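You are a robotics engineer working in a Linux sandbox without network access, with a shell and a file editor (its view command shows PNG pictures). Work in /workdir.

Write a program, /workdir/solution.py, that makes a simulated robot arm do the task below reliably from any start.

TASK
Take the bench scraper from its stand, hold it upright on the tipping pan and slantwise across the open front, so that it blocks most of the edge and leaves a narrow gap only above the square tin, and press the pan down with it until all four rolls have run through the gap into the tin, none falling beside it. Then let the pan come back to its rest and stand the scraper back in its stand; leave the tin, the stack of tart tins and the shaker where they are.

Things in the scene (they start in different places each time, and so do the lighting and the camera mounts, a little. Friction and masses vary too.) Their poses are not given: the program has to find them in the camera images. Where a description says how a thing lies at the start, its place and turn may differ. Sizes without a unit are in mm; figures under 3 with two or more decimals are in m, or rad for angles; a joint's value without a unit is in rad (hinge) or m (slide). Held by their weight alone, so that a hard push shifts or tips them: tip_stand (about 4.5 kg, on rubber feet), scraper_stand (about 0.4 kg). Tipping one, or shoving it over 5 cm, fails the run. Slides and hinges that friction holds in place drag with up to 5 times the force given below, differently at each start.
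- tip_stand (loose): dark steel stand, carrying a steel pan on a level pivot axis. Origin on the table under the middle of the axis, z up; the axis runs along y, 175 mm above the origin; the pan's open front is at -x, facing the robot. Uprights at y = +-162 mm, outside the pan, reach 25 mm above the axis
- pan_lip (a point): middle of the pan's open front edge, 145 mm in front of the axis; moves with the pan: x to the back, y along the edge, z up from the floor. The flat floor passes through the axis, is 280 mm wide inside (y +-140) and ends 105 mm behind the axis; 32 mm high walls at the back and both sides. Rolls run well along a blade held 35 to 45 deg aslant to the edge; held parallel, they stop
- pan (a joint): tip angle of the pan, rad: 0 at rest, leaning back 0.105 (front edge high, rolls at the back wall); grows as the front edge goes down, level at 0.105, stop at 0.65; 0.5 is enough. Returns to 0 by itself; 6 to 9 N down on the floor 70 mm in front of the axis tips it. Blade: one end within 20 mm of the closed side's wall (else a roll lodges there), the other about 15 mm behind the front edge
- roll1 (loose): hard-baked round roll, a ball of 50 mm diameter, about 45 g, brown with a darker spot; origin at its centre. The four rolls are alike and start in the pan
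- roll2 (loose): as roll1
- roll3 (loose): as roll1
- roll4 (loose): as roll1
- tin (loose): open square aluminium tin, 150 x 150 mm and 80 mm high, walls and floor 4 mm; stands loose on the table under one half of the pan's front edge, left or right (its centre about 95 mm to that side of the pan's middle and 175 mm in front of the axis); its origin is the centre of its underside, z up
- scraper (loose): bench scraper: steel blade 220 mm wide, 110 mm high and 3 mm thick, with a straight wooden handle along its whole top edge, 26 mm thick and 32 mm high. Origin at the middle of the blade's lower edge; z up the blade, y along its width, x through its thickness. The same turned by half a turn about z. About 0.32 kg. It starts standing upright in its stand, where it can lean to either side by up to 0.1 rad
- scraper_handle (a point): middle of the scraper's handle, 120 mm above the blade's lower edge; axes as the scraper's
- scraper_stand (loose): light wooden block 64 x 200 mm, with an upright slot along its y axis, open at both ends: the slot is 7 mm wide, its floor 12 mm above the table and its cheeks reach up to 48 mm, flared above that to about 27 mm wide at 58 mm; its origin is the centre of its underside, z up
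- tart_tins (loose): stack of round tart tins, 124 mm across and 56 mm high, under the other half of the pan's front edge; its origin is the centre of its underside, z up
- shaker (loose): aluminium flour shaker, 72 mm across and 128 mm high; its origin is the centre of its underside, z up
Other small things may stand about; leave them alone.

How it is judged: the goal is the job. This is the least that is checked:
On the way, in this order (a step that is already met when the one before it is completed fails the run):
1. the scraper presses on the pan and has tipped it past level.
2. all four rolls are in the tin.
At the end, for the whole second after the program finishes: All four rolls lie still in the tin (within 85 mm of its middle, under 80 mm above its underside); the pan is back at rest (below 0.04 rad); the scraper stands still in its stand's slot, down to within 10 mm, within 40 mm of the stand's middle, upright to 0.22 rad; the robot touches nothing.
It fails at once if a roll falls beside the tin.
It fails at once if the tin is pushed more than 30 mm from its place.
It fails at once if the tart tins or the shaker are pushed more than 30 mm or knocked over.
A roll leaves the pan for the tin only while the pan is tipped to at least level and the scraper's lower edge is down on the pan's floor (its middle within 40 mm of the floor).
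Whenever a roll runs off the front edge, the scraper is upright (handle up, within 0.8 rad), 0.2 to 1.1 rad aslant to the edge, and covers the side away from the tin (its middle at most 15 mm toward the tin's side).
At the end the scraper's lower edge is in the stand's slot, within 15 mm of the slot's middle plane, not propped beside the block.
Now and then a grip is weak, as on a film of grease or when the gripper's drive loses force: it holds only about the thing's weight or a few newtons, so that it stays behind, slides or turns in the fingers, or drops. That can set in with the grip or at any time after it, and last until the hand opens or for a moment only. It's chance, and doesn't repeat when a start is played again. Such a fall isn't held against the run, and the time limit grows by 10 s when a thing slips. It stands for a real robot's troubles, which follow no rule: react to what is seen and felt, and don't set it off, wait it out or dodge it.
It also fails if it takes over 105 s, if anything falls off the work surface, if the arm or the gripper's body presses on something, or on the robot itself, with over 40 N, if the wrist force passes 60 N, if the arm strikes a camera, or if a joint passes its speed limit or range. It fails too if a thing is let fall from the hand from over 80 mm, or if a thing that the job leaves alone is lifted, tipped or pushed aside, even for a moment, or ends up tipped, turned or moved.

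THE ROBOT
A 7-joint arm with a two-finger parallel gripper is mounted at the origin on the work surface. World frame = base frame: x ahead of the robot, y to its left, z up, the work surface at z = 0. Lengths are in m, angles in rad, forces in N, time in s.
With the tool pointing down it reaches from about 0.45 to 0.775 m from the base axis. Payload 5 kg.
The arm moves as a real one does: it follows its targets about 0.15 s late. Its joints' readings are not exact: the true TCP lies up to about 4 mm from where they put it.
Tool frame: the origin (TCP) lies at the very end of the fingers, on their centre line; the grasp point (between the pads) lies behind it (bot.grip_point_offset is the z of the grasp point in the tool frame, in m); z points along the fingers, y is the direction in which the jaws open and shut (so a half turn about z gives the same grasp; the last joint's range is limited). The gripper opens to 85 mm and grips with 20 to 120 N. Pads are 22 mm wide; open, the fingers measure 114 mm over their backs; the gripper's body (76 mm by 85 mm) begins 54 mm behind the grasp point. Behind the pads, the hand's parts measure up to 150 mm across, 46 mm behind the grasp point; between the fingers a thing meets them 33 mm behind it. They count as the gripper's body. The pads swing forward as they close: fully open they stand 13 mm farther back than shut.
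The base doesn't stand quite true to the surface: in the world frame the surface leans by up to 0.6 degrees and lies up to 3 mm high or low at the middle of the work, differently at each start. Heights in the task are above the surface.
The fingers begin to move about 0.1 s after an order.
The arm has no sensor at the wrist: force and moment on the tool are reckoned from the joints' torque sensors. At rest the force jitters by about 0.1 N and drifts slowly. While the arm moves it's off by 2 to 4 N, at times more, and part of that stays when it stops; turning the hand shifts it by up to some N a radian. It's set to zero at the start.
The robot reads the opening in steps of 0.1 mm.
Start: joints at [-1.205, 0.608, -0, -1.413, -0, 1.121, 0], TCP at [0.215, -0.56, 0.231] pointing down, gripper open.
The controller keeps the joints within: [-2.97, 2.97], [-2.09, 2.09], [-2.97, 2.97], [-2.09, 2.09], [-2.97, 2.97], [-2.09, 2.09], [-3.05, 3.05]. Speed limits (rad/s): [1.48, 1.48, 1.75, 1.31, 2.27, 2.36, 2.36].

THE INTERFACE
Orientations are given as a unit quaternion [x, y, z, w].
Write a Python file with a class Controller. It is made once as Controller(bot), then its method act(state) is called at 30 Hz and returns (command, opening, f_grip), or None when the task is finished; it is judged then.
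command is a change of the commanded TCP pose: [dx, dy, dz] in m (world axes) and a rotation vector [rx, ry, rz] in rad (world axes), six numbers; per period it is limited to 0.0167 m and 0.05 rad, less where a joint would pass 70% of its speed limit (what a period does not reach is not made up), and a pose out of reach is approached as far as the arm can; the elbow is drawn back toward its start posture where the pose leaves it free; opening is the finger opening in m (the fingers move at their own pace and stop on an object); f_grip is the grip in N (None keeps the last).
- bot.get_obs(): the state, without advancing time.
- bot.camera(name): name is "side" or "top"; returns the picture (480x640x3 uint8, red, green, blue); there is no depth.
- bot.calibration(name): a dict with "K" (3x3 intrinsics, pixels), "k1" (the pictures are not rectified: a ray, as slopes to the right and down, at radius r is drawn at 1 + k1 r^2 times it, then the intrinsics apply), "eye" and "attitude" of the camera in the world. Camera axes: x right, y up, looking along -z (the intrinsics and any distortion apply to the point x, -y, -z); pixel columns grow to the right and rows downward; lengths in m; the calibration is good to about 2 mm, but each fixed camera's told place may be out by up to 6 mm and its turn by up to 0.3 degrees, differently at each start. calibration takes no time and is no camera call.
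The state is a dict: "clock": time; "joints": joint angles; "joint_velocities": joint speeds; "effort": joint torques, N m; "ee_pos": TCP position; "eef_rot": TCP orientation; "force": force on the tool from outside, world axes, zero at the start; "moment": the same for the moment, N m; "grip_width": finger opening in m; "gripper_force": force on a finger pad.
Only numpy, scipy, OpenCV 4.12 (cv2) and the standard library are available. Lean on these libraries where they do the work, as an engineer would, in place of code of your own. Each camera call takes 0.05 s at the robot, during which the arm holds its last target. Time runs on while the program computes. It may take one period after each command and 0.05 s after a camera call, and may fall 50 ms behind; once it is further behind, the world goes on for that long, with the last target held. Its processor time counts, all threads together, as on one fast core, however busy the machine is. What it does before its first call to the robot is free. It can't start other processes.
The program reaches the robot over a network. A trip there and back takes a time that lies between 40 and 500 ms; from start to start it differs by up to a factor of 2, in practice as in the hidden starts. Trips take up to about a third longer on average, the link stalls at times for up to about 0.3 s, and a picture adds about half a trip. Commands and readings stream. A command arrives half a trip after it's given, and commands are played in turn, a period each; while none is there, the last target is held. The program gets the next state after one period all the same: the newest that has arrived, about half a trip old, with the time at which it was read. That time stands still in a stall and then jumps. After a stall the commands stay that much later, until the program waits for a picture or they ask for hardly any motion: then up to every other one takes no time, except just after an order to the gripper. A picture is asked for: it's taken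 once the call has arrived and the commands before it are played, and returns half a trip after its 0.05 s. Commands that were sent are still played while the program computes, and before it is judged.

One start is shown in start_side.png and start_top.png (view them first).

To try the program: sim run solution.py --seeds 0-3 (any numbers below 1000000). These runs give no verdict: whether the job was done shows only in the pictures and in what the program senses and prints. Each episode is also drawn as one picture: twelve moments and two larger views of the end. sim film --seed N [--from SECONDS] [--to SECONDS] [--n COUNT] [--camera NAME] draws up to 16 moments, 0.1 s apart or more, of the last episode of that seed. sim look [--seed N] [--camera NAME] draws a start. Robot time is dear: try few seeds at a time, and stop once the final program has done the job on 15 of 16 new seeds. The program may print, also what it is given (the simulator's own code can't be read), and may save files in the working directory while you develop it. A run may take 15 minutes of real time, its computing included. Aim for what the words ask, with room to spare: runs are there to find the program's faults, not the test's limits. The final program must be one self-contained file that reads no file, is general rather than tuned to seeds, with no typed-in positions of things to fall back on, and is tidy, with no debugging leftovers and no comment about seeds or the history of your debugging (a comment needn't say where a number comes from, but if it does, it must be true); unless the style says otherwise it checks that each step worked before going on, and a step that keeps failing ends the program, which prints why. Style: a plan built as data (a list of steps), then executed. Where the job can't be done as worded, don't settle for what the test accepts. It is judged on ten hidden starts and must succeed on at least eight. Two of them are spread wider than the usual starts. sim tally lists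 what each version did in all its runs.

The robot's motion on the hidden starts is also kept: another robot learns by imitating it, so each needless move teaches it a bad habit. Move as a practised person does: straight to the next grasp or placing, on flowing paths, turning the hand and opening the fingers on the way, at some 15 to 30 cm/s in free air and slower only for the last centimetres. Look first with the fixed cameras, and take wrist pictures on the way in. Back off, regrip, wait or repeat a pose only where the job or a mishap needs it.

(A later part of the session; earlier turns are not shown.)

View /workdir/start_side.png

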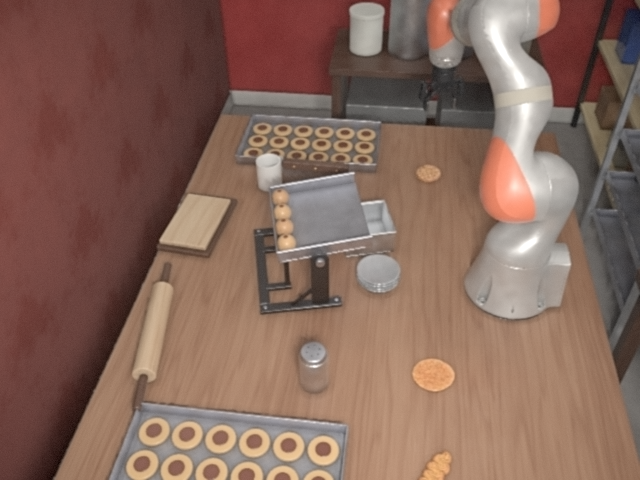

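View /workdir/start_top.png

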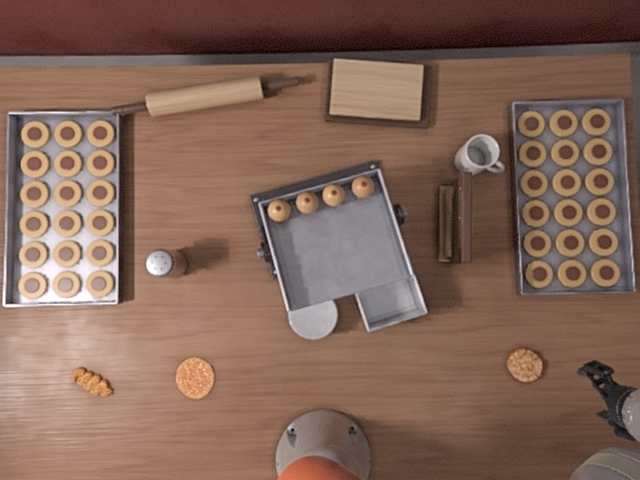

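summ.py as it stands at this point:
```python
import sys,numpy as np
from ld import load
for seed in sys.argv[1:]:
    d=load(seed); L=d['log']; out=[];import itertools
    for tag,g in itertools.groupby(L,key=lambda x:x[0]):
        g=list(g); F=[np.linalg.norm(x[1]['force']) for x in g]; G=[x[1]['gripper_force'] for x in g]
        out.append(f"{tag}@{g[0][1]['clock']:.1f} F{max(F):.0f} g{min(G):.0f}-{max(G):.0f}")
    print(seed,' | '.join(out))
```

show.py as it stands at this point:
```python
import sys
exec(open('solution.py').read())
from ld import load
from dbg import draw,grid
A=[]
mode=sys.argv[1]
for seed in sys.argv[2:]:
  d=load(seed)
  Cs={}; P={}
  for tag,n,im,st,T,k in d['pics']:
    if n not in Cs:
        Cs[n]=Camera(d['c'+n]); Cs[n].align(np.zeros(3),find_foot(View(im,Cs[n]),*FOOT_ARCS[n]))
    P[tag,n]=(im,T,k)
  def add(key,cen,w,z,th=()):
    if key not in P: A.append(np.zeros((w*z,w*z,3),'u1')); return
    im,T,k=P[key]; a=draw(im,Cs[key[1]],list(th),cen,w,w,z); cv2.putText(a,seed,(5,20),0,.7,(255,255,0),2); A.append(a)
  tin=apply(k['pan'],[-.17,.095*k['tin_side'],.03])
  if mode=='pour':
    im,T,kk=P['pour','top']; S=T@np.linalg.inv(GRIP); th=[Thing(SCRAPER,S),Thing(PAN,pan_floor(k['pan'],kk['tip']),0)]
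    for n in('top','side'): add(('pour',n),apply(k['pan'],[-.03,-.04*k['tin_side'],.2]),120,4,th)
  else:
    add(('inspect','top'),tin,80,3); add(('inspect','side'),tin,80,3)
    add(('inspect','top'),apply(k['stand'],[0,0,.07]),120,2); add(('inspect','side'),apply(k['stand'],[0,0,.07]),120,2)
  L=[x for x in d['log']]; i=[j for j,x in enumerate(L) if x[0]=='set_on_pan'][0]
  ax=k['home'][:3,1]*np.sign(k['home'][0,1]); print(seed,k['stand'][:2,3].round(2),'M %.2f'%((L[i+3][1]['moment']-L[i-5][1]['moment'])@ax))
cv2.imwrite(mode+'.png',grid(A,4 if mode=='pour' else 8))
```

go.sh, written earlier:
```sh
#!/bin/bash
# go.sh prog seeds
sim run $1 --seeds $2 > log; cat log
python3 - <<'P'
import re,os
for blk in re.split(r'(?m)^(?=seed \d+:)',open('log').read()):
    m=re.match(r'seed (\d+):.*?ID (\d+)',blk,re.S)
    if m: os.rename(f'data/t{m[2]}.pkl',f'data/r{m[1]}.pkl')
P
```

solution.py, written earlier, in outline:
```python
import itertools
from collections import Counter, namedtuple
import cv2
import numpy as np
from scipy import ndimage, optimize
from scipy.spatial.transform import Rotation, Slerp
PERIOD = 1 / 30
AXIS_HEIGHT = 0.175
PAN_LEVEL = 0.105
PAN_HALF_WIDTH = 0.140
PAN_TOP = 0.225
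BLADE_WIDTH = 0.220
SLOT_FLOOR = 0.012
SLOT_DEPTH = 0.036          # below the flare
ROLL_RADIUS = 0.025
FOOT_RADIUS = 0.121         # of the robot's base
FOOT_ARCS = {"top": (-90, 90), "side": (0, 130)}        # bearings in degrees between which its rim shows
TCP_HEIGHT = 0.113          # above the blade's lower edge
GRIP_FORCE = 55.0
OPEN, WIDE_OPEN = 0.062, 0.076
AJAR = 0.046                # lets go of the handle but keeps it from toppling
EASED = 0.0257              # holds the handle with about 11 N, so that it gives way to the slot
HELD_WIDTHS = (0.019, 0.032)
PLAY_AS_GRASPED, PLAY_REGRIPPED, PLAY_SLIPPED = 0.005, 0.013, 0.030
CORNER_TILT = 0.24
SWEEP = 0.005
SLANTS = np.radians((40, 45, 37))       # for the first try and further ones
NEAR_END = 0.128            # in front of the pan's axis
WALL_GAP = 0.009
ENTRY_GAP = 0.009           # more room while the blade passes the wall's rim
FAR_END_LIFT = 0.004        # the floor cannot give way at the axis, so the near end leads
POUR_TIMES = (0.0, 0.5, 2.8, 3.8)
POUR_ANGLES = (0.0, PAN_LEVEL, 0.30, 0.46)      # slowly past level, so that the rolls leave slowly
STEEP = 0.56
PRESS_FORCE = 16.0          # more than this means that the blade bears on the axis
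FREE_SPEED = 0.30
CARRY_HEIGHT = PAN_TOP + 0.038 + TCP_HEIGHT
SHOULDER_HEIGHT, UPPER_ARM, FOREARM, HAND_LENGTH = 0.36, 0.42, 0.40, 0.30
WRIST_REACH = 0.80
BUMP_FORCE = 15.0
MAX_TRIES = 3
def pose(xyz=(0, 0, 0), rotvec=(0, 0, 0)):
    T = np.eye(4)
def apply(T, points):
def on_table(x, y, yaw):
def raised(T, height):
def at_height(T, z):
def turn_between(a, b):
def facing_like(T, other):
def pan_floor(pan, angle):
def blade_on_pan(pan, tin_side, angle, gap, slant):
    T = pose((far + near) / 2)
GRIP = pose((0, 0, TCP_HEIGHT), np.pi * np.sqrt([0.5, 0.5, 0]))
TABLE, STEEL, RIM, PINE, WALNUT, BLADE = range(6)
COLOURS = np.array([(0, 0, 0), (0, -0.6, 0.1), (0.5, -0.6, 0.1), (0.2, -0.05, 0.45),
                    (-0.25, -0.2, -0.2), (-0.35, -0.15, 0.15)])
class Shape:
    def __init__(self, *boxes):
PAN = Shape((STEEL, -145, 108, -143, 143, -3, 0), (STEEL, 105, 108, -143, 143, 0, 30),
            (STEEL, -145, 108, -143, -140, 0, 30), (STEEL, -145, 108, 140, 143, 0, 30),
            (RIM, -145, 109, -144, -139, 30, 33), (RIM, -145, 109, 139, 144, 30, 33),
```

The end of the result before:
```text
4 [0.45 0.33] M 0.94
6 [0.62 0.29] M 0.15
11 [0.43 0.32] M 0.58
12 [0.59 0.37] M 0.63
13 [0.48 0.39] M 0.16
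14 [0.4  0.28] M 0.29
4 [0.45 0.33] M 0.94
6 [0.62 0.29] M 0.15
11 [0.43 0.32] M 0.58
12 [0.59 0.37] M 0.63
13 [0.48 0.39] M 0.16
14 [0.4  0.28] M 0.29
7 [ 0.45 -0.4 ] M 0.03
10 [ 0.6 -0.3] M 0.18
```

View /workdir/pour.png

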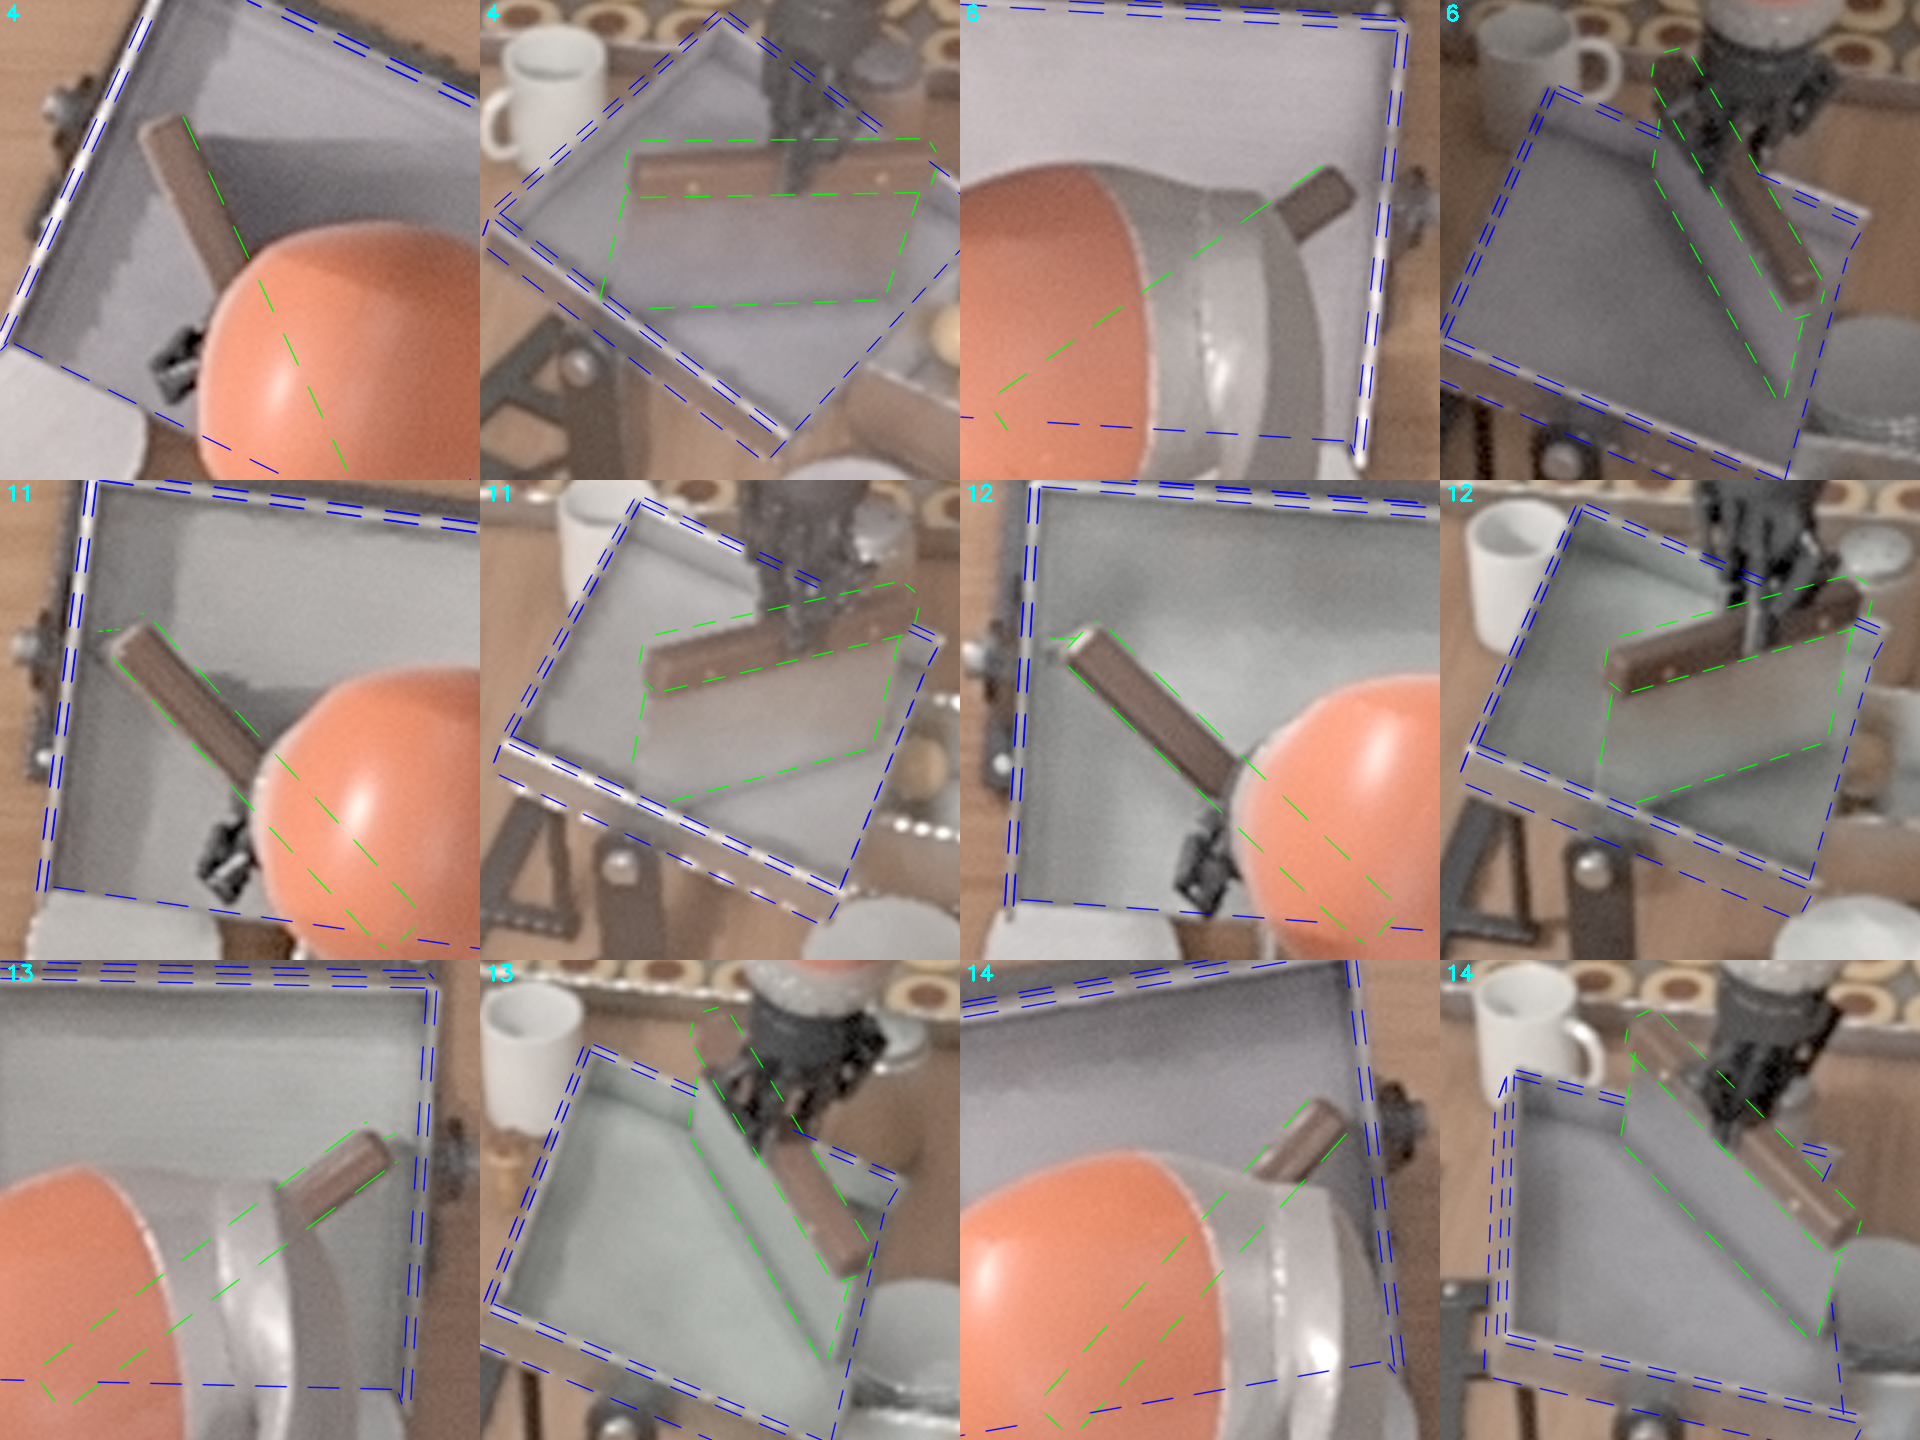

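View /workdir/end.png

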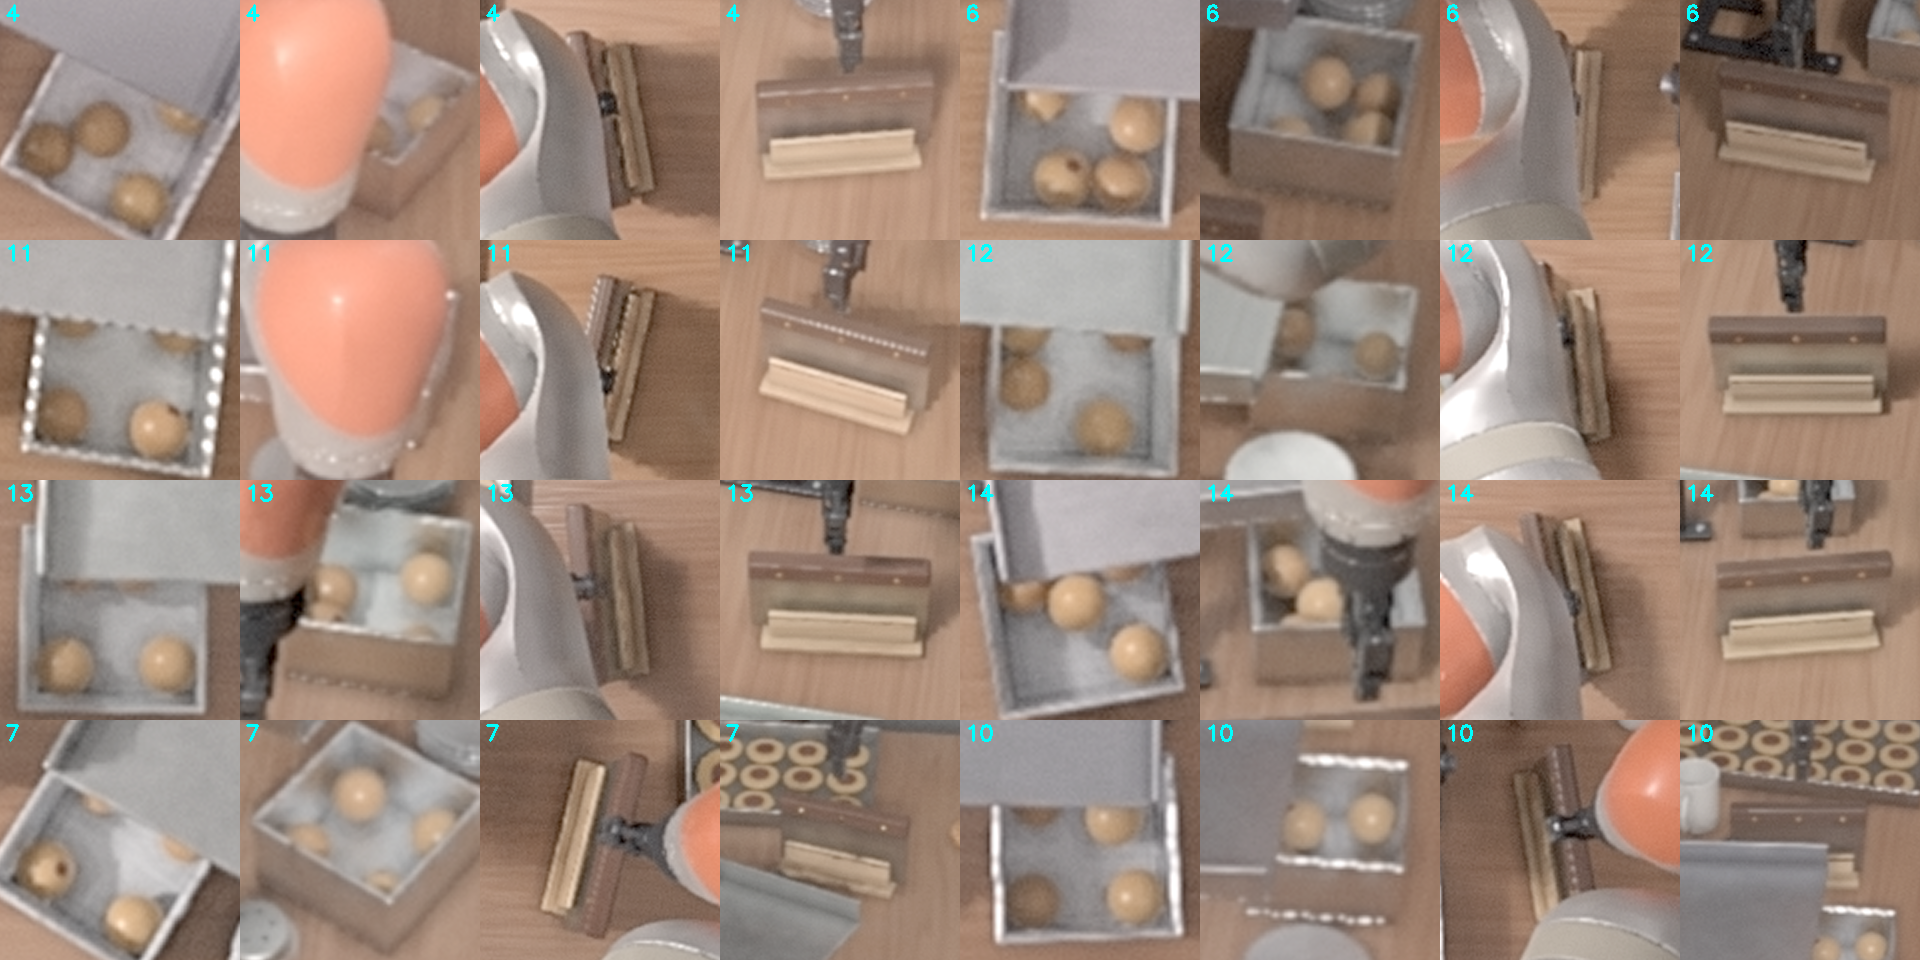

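```bash
cd /workdir; cat > t9.py <<'E'
from solution import *
import pickle
np.set_printoptions(suppress=True,precision=1); R=[]
for i in range(16):
    d=pickle.load(open(f'data/s{i}.pkl','rb')); v=View(d['top'],Camera(d['ctop'])); f=find_foot(v,-90,90); b=[]
    for sg in(1,-1):
        xs=f[0]+np.arange(.06,.095,.00025); ys=f[1]+sg*np.arange(.06,.095,.00025)
        p=ndimage.gaussian_laplace(v.plan(v.light,xs,ys,0.015),9); a,c=np.unravel_index(p.argmax(),p.shape); b.append((xs[a],ys[c]))
    b=np.array(b); R.append(np.r_[f[:2],b.mean(0)-f[:2],b[0,1]-b[1,1]]*1e3); print(R[-1])
print(np.mean(R,0),np.std(R,0))
E
python3 t9.py
```

```text
[  3.4   4.5  78.1  -1.  153. ]
[ -6.5   7.6  78.5   0.5 151. ]
[  3.3   2.4  78.3  -0.6 151.8]
[ -0.2  -2.8  78.1  -0.6 152.3]
[ -3.2   7.3  80.4  -1.6 151.8]
[  0.    3.4  77.9  -0.6 150.8]
[ -4.4  -1.   80.4   0.5 152. ]
[  2.3  -1.1  78.3  -0.5 151. ]
[ -3.1  -2.7  78.6  -0.6 152.8]
[  6.1   5.3  78.6  -0.9 151.8]
[ -2.4   5.3  81.3  -1.4 151.8]
[ -6.9  -0.7  77.5  -0.4 152.8]
[  0.9   7.3  77.5  -0.5 150.5]
[  7.4   7.1  79.1  -1.2 151.5]
[ -3.4   4.1  78.1  -0.4 152.3]
[ -1.2   3.3  77.9  -0.4 151.8]
[ -0.5   3.1  78.7  -0.6 151.8] [4.1 3.6 1.1 0.6 0.7]
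```

```bash
cd /workdir; cat > inj.py <<'E'

_D=Controller
class Controller(_D):
    def __init__(s,bot):
        super().__init__(bot); s.done=set(); s.A=bot.calibration('top')['eye'][0]<0.443; s.fake=0
    def once(s,k,c):
        if c and k not in s.done: s.done.add(k); print('inject',k,round(s.state['clock'],1)); return True
    def rolls_in_pan(s,*v):
        if s.A and s.fake<2: s.fake+=1; return True
        return super().rolls_in_pan(*v)
    def pressing(s):
        if getattr(s,'bump',0): s.bump-=1; return 20
        return super().pressing()
    def check_held(s):
        if not s.A and s.once('fell',True): raise Mishap('the scraper fell')
        super().check_held()
    def act(s,st):
        fr=s.job.gi_frame; tag=fr.f_locals['step'].__name__ if 'step' in fr.f_locals else ''
        h=s.from_home(s.target[:3,3]) if s.home is not None else 0
        if s.A:
            if s.once('d',tag=='set_on_pan' and h>.06): s.slipped=True
            if s.once('a',tag=='set_on_pan' and h>.3): s.slipped=True
            if s.once('b',tag=='let_pan_rise' and s.poured): s.slipped=True
        else:
            if s.once('wall',tag=='set_on_pan' and h>.25 and s.target[2,3]<.32): s.bump=2
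            if s.once('early',tag=='pour' and s.tip>.08): s.slipped=True
            if s.once('slot',tag=='put_back' and h<.07): s.bump=2
            if s.once('c',tag=='put_back' and 'find_stand' in s.done and h<.25): s.slipped=True
            if tag=='find_stand_again': s.done.add('find_stand')
        r=super().act(st)
        if r is None:
            a=s.bot.b.camera('top'); [s.bot.b.camera('side') for _ in range(2)]; b=s.bot.b.camera('top')
            cv2.imwrite(f'/workdir/still{int(s.A)}.png',np.hstack([a,cv2.absdiff(a,b)*3])[:,:,::-1])
        return r
E
cat solution.py tail.py inj.py > dev.py; ./go.sh dev.py 8,15 | grep -v -e ID -e printed; python3 summ.py 8 15
```

```text
seed 8: ran (37.44 s, 0.55 s of it while the program computed)
  peaks (forces smoothed over 0.04 s; joint_speed as a share of its limit): {'wrist_N': 12.7, 'joint_speed': 0.56}
    inject fell 5.3
    Mishap at set_on_pan: the scraper fell
    inject wall 13.4
    Mishap at set_on_pan: the blade met the pan's wall
    inject early 15.4
    Mishap at pour: the grip is weak on the pan
    inject slot 24.5
    Mishap at put_back: the blade missed the slot
    inject c 28.0
    Mishap at put_back: the blade missed the slot
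    Done: the pan is empty and at rest, and the scraper is in its stand
seed 15: ran (39.99 s, 0.41 s of it while the program computed)
  peaks (forces smoothed over 0.04 s; joint_speed as a share of its limit): {'wrist_N': 10.31, 'joint_speed': 0.56}
    inject d 5.8
    Mishap at set_on_pan: the grip is weak at the stand
    inject a 10.7
    Mishap at set_on_pan: the grip is weak above the pan
    Mishap at pour: rolls stay in the pan
    inject b 29.6
    Mishap at let_pan_rise: the grip is weak after the pour
    Done: the pan is empty and at rest, and the scraper is in its stand
seed 8 drawn, picture: /workdir/pics/film_47_8.png
seed 15 drawn, picture: /workdir/pics/film_47_15.png
2 run
8 grasp@0.0 F8 g0-0 | find_scraper_again@5.3 F14 g0-54 | grasp@7.9 F9 g0-0 | set_on_pan@11.0 F10 g54-54 | back_off_from_wall@13.4 F8 g54-54 | set_on_pan@14.0 F7 g54-54 | pour@15.0 F5 g54-55 | let_pan_rise@15.4 F5 g54-55 | regrip_on_pan@15.8 F4 g0-54 | pour@16.9 F13 g55-60 | let_pan_rise@20.7 F8 g59-60 | put_back@22.3 F9 g13-59 | find_stand_again@24.5 F9 g12-56 | put_back@26.6 F8 g56-56 | find_stand_again@28.6 F10 g55-56 | put_back@30.5 F10 g55-57 | let_go@33.4 F7 g0-56 | end@34.5 F7 g0-0
15 grasp@0.0 F28 g0-39 | set_on_pan@5.2 F10 g54-55 | let_down_in_stand@5.8 F9 g54-55 | open_wide@7.4 F5 g0-54 | grasp@7.9 F6 g0-0 | set_on_pan@9.1 F14 g54-55 | touch_down@11.6 F5 g54-54 | regrip_on_pan@14.4 F4 g0-54 | pour@15.5 F11 g56-61 | let_pan_rise@21.4 F8 g60-61 | regrip_on_pan@23.2 F6 g0-60 | change_slant@24.3 F5 g55-57 | pour@25.8 F13 g55-57 | let_pan_rise@29.6 F13 g56-57 | regrip_on_pan@31.2 F6 g0-56 | put_back@32.2 F10 g11-57 | let_go@35.9 F7 g0-11 | end@36.9 F4 g0-0
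```

View /workdir/pics/film_47_8.png

```bash
cd /workdir; python3 show.py end 8 15 >/dev/null; python3 -c "
import cv2,numpy as np
e=cv2.imread('end.png'); s=np.vstack([cv2.imread(f'still{i}.png')[120:400] for i in (0,1)]); cv2.imwrite('a.png',np.vstack([e,cv2.resize(s,None,fx=1.5,fy=1.5)]))"; sed -n '/^class Mishap/,$p' solution.py
```

View /workdir/a.png

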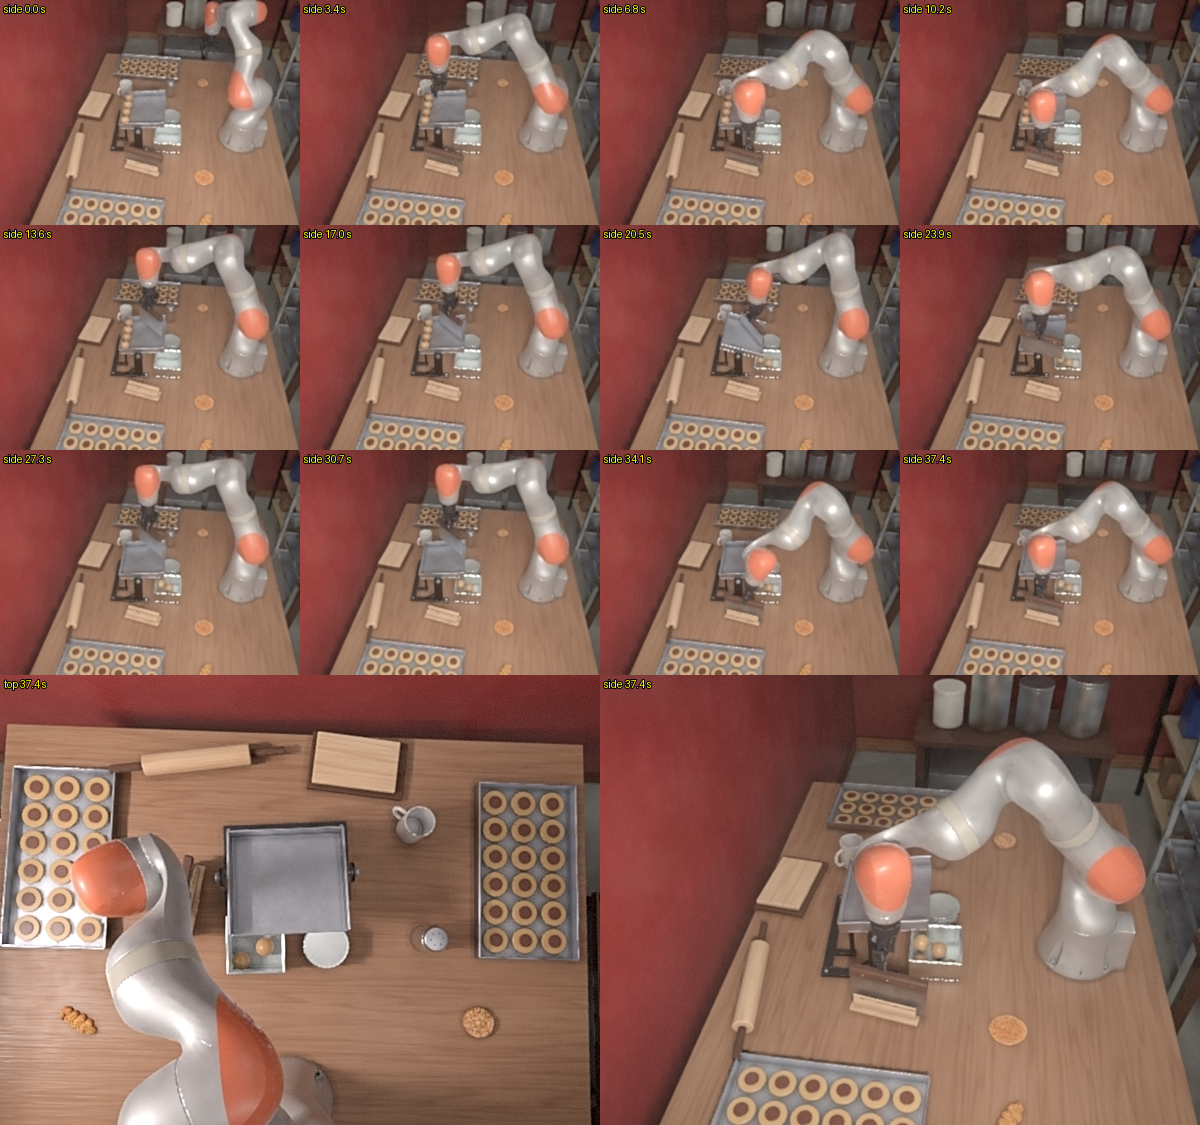

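```text
class Mishap(Exception):
    """A step went wrong; the message is a key of REMEDIES where there is a remedy."""


class Controller:
    """Runs PLAN. Its steps are generators that yield the tool's target pose once a period."""

    def __init__(self, bot):
        self.bot = bot
        self.cameras = {}
        self.state = bot.get_obs()
        self.target = self.tool()
        self.opening = self.state["grip_width"]
        self.pan = self.tin_side = self.stand = None
        self.home = None            # the scraper's pose in its stand
        self.gripping = False
        self.slipped = False        # the grip has been weak since the fingers last closed
        self.play = PLAY_AS_GRASPED
        self.free_force = 0.0       # upward force read while the scraper hangs free
        self.tip = self.relief = 0.0
        self.gap, self.slant = WALL_GAP, SLANTS[0]
        self.poured = False
        self.failures = Counter()
        self.job = self.execute(PLAN)

    def act(self, state):
        self.state = state
        if self.gripping and state["gripper_force"] < 0.7 * GRIP_FORCE:
            self.slipped = True
        target = next(self.job, None)
        if target is None:
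            return None
        command = np.r_[target[:3, 3] - self.target[:3, 3], turn_between(self.target, target)]
        self.target = target
        return command, self.opening, GRIP_FORCE

    def execute(self, plan):
        queue = list(plan)
        while queue:
            step = queue.pop(0)
            try:
                yield from step(self) or ()
            except Mishap as mishap:
                reason = str(mishap)
                self.failures[reason] += 1
                if reason not in REMEDIES or self.failures[reason] > MAX_TRIES:
                    print(f"Gave up at {step.__name__}: {reason}")
                    return
                print(f"Mishap at {step.__name__}: {reason}")
                remedy = REMEDIES[reason]
                queue = remedy.steps + plan[plan.index(remedy.resume):]
        print("Done: the pan is empty and at rest, and the scraper is in its stand")

    # Sensing

    def tool(self):
        return pose(self.state["ee_pos"], Rotation.from_quat(self.state["eef_rot"]).as_rotvec())

    def look(self, name):
        """A view from a camera, which on first use is aligned on the robot's foot."""
        known = name in self.cameras
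        if not known:
            self.cameras[name] = Camera(self.bot.calibration(name))
        view = View(self.bot.camera(name), self.cameras[name])
        if not known:
            view.camera.align(np.zeros(3), find_foot(view, *FOOT_ARCS[name]))
        return view

    def holding(self):
        return HELD_WIDTHS[0] < self.state["grip_width"] < HELD_WIDTHS[1]

    def pressing(self):
        return self.state["force"][2] - self.free_force

    def from_home(self, point):
        """How far a place of the TCP is from where it holds the scraper in the stand."""
        return np.linalg.norm(point - (self.home @ GRIP)[:3, 3])

    def check_held(self):
        if self.holding():
            return
        if self.poured:
            raise Mishap("the scraper fell on the way back")
        if self.from_home(self.state["ee_pos"]) < SLOT_DEPTH + 0.02:
            raise Mishap("the scraper stayed in its stand")
        raise Mishap("the scraper fell")

    def place_stand(self, found):
        self.stand = on_table(*found.values[:3])
        self.home = self.stand @ pose((0, found.values[3], SLOT_FLOOR))
        if (self.home @ GRIP)[:2, 0] @ self.home[:2, 3] < 0:      # keeps the last joint near its middle
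            self.home = self.home @ pose(rotvec=(0, 0, np.pi))

    def track_stand(self, top, tolerance):
        """Aim anew at the empty stand if it has shifted across its slot."""
        found = fit_empty_stand(top, self.pan, self.stand)
        if found.quality > 0.8 and abs(found.values[0]) + 0.09 * abs(found.values[2]) > tolerance:
            moved = self.stand @ on_table(*found.values)
            self.home = moved @ np.linalg.inv(self.stand) @ self.home
            self.stand = moved

    def rolls_in_pan(self, *views):
        return any(shows_roll(view, pan_floor(self.pan, self.tip)) for view in views)

    # Moving

    def wait(self, seconds, until=lambda: False):
        for _ in range(round(seconds / PERIOD)):
            if until():
                return
            yield self.target

    def carrying(self, path):
        for target in path:
            self.check_held()
            yield target

    def open_hand(self, width):
        self.gripping, self.opening = False, width
        yield from self.wait(2.0, lambda: self.state["grip_width"] > 0.034)
        if self.state["grip_width"] <= 0.034:
            raise Mishap("the fingers do not open")

    def close_hand(self):
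        self.opening = 0.0
        yield from self.wait(1.8, lambda: self.state["gripper_force"] > 0.85 * GRIP_FORCE)
        self.gripping, self.slipped = True, False

    def hand_on_pan(self, angle, more_gap=0.0):
        blade = blade_on_pan(self.pan, self.tin_side, angle, self.gap + more_gap, self.slant)
        return raised(facing_like(blade, self.home) @ GRIP, self.relief)

    def into_slot(self, play, via=(), unturned=(0, 0)):
        """The path that brings the blade down into the slot, to the given height above its floor."""
        # The wrist tilts towards the middle of its reach.
        outward = np.sign(self.home[:2, 1] @ self.home[:2, 3])
        tilt = CORNER_TILT * outward * (1 if np.linalg.norm(self.home[:2, 3]) > 0.55 else -1)

        def detour(gone, to_go):
            offset = corner_first(play + to_go, tilt)
            share = smoothstep(gone / 0.02)
            return np.linalg.inv(GRIP) @ pose(share * offset[:3, 3], share * turn_between(np.eye(4), offset)) @ GRIP

        return glide(self.target, raised(self.home @ GRIP, play), via, unturned,
                     arrive=(SLOT_DEPTH + 0.03 - play, 0.06), detour=detour)

    def tip_through(self, angles):
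        for angle in angles:
            self.check_held()
            self.relief = min(self.relief + 0.0004 * PERIOD * max(self.pressing() - PRESS_FORCE, 0), 0.008)
            self.tip = angle
            yield self.hand_on_pan(angle)

    # The steps of the plan

    def survey(self):
        top = self.look("top")
        pan = find_pan(top)
        self.pan = on_table(*pan.values)
        tin, scraper = find_tin(top, self.pan), find_standing_scraper(top, self.pan)
        if min(pan.quality, tin.quality, scraper.quality) < 0.45:
            raise Mishap("pan, tin or scraper not found")
        self.tin_side = np.sign(tin.values[1])
        self.place_stand(scraper)

    def grasp(self):
        start, goal = self.target, self.home @ GRIP
        self.opening = WIDE_OPEN if self.failures else OPEN
        here, pan, there = (np.arctan2(T[1, 3], T[0, 3]) for T in (start, self.pan, goal))
        if np.linalg.norm((start - goal)[:2, 3]) < 0.03:
            via = []
        elif (here < pan) == (there < pan):
            via = [(at_height(goal, 0.235), 0.08)]
        else:
            before_pan = pose(rotvec=(0, 0, 0.3 * (there - here))) @ start
            via = [(at_height(before_pan, PAN_TOP + 0.06), 0.15), (at_height(goal, PAN_TOP + 0.06), 0.12)]
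        yield from glide(start, goal, via, unturned=(0, 0.08), arrive=(0.02, 0.12))
        yield from self.close_hand()
        self.play, self.poured = PLAY_AS_GRASPED, False
        if not self.holding():
            raise Mishap("the fingers missed the handle")
        if self.state["gripper_force"] < 0.7 * GRIP_FORCE:
            raise Mishap("the grip is weak at the stand")

    def set_on_pan(self):
        start, goal = self.target, self.hand_on_pan(0)
        entry = self.hand_on_pan(0, ENTRY_GAP)
        via = [(at_height(start, CARRY_HEIGHT), 0.10), (at_height(entry, CARRY_HEIGHT), 0.04),
               (raised(entry, 0.022)[:3, 3], 0.01)]
        for target in glide(start, goal, via, unturned=(CARRY_HEIGHT - 0.03 - start[2, 3], 0.05),
                            leave=(0.025, 0.09), arrive=(0.02, 0.06)):
            self.check_held()
            to_go = np.linalg.norm((target - goal)[:3, 3])
            if self.slipped and self.from_home(target[:3, 3]) < 0.14:
                raise Mishap("the grip is weak at the stand")
            if self.slipped and to_go < 0.045:
                raise Mishap("the grip is weak above the pan")
            if to_go > 0.06:
                self.free_force += 0.1 * self.pressing()
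            elif self.pressing() > BUMP_FORCE and self.state["ee_pos"][2] > goal[2, 3] + 0.015:
                raise Mishap("the blade met the pan's wall")
            yield target

    def pour(self):
        angles = np.interp(np.arange(0, POUR_TIMES[-1], PERIOD), POUR_TIMES, POUR_ANGLES)
        for target in self.tip_through(angles):
            if self.slipped and self.tip < PAN_LEVEL + 0.03:
                raise Mishap("the grip is weak on the pan")
            yield target
        side, top = self.look("side"), self.look("top")
        self.track_stand(top, 0.007)
        if self.rolls_in_pan(side, top):
            if not self.slipped:
                yield from self.tip_through(eased(self.tip, STEEP, 0.8))
            yield from self.wait(0.8)
            if self.rolls_in_pan(self.look("side"), self.look("top")):
                raise Mishap("rolls stay in the pan")
        self.poured = True

    def let_pan_rise(self):
        yield from self.tip_through(eased(self.tip, 0, 0.3 + 1.8 * self.tip))
        if self.slipped and self.poured:
            raise Mishap("the grip is weak after the pour")

    def put_back(self):
        seated = self.home @ GRIP
        via = [(at_height(self.target, CARRY_HEIGHT), 0.04), (at_height(seated, CARRY_HEIGHT), 0.10)]
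        for target in self.into_slot(self.play, via, unturned=(0.05, CARRY_HEIGHT - 0.03 - seated[2, 3])):
            self.check_held()
            height = target[2, 3] - seated[2, 3]
            if height < 0.13:
                if self.pressing() > BUMP_FORCE:
                    if self.state["ee_pos"][2] > seated[2, 3] + 0.02:
                        raise Mishap("the blade missed the slot")
                    return
                if not self.slipped:
                    self.gripping, self.opening = False, EASED
                elif height < PLAY_SLIPPED:
                    return
            yield target

    def let_go(self):
        yield from self.wait(0.07)
        yield from self.open_hand(OPEN)
        yield from glide(self.target, raised(self.home @ GRIP, 0.08))

    def inspect(self):
        top, side = self.look("top"), self.look("side")
        if self.rolls_in_pan(top, side):
            raise Mishap("rolls are still in the pan")
        if pan_angle(side, self.pan, 0) > 0.1:
            raise Mishap("the pan is not at rest")
        x, y, yaw = *self.stand[:2, 3], np.arctan2(self.stand[1, 0], self.stand[0, 0])
        quality = max(fit_standing_scraper(view, self.pan, x, y, yaw).quality for view in (top, side))
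        if quality < 0.45 or shows_empty_stand(top, self.pan, self.stand):
            raise Mishap("the scraper is not seen in its stand")

    # The steps of the remedies

    def let_down_in_stand(self):
        """The scraper may hang anywhere in the fingers, so bring it only just back into the slot."""
        height = self.from_home(self.target[:3, 3])
        if height <= SLOT_DEPTH:
            return
        if height < 0.075:
            yield from self.carrying(glide(self.target, raised(self.home @ GRIP, 0.08)))
        yield from self.carrying(self.into_slot(PLAY_SLIPPED))
        yield from self.wait(0.15)

    def open_wide(self):
        yield from self.open_hand(WIDE_OPEN)
        yield from self.wait(0.15)

    def find_scraper_again(self):
        """Swing the open hand out of the top camera's way and look for the scraper in its stand."""
        self.gripping, self.opening = False, WIDE_OPEN
        yield from self.wait(0.3)
        bearing, pan = (np.arctan2(T[1, 3], T[0, 3]) for T in (self.home, self.pan))
        aside = pose(rotvec=(0, 0, np.copysign(0.6, bearing - pan))) @ raised(self.home @ GRIP, 0.16)
        yield from glide(self.target, aside, [(at_height(self.target, max(self.target[2, 3] + 0.01, aside[2, 3])), 0.05)])
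        yield from self.wait(0.15)
        top = self.look("top")
        found = find_standing_scraper(top, self.pan)
        if found.quality < 0.6 or shows_empty_stand(top, self.pan, on_table(*found.values[:3])):
            raise Mishap("the scraper is no longer in its stand")
        self.place_stand(found)

    def touch_down(self):
        """Feel for the pan's floor with a scraper that may have slid down in the fingers."""
        for target in self.carrying(glide(self.target, self.hand_on_pan(0), arrive=(0.028, 0.012))):
            if self.pressing() > 6:
                return
            yield target

    def regrip_on_pan(self):
        """With the blade standing on the pan's floor, take a fresh hold."""
        yield from self.wait(0.15)
        for width in (AJAR, OPEN):
            yield from self.open_hand(width)
            self.relief = 0.0
            yield from glide(self.target, self.hand_on_pan(0), arrive=(0.05, 0.06))
            yield from self.wait(0.15)
            yield from self.close_hand()
            self.check_held()
            self.play = PLAY_REGRIPPED
            if self.state["gripper_force"] > 0.7 * GRIP_FORCE:
                return
        raise Mishap("the grip stays weak")

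    def change_slant(self):
        """Wait for the rolls to run back, then stand the blade at another slant and nearer to the wall."""
        yield from self.wait(1.0)
        self.slant = SLANTS[self.failures["rolls stay in the pan"] % len(SLANTS)]
        self.gap = max(self.gap - 0.003, 0.003)
        goal = self.hand_on_pan(0)
        yield from glide(self.target, goal, [(raised(goal, 0.006)[:3, 3], 0.005)], arrive=(0.05, 0.04))

    def back_off_from_wall(self):
        self.tip, self.relief, self.gap = 0.0, 0.0, self.gap + 0.008
        yield from glide(self.target, raised(self.target, 0.05))

    def find_stand_again(self):
        """Lift the scraper away from the stand, which it hides, and look at the stand."""
        self.opening = 0.0
        away = self.hand_on_pan(0)
        yield from glide(self.target, raised(away, CARRY_HEIGHT - away[2, 3]),
                         [(at_height(self.target, CARRY_HEIGHT), 0.08)], unturned=(0.18, 0))
        self.gripping = True
        self.track_stand(self.look("top"), 0.0)


# Each step is a method of Controller.
C = Controller
PLAN = [C.survey, C.grasp, C.set_on_pan, C.pour, C.let_pan_rise, C.put_back, C.let_go, C.inspect]

# For each mishap: the steps that put it right, and the step of the plan from which to go on.
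Remedy = namedtuple("Remedy", "steps resume")
REMEDIES = {
    "pan, tin or scraper not found": Remedy([], C.survey),
    "the fingers missed the handle": Remedy([C.find_scraper_again], C.grasp),
    "the grip is weak at the stand": Remedy([C.let_down_in_stand, C.open_wide], C.grasp),
    "the scraper stayed in its stand": Remedy([C.open_wide], C.grasp),
    "the scraper fell": Remedy([C.find_scraper_again], C.grasp),
    "the grip is weak above the pan": Remedy([C.touch_down, C.regrip_on_pan], C.pour),
    "the grip is weak on the pan": Remedy([C.let_pan_rise, C.regrip_on_pan], C.pour),
    "the blade met the pan's wall": Remedy([C.back_off_from_wall], C.set_on_pan),
    "rolls stay in the pan": Remedy([C.let_pan_rise, C.regrip_on_pan, C.change_slant], C.pour),
    "the grip is weak after the pour": Remedy([C.regrip_on_pan], C.put_back),
    "the blade missed the slot": Remedy([C.find_stand_again], C.put_back),
    "the scraper fell on the way back": Remedy([C.find_scraper_again], C.inspect),
    "rolls are still in the pan": Remedy([], C.grasp),
    "the pan is not at rest": Remedy([], C.inspect),
}
```

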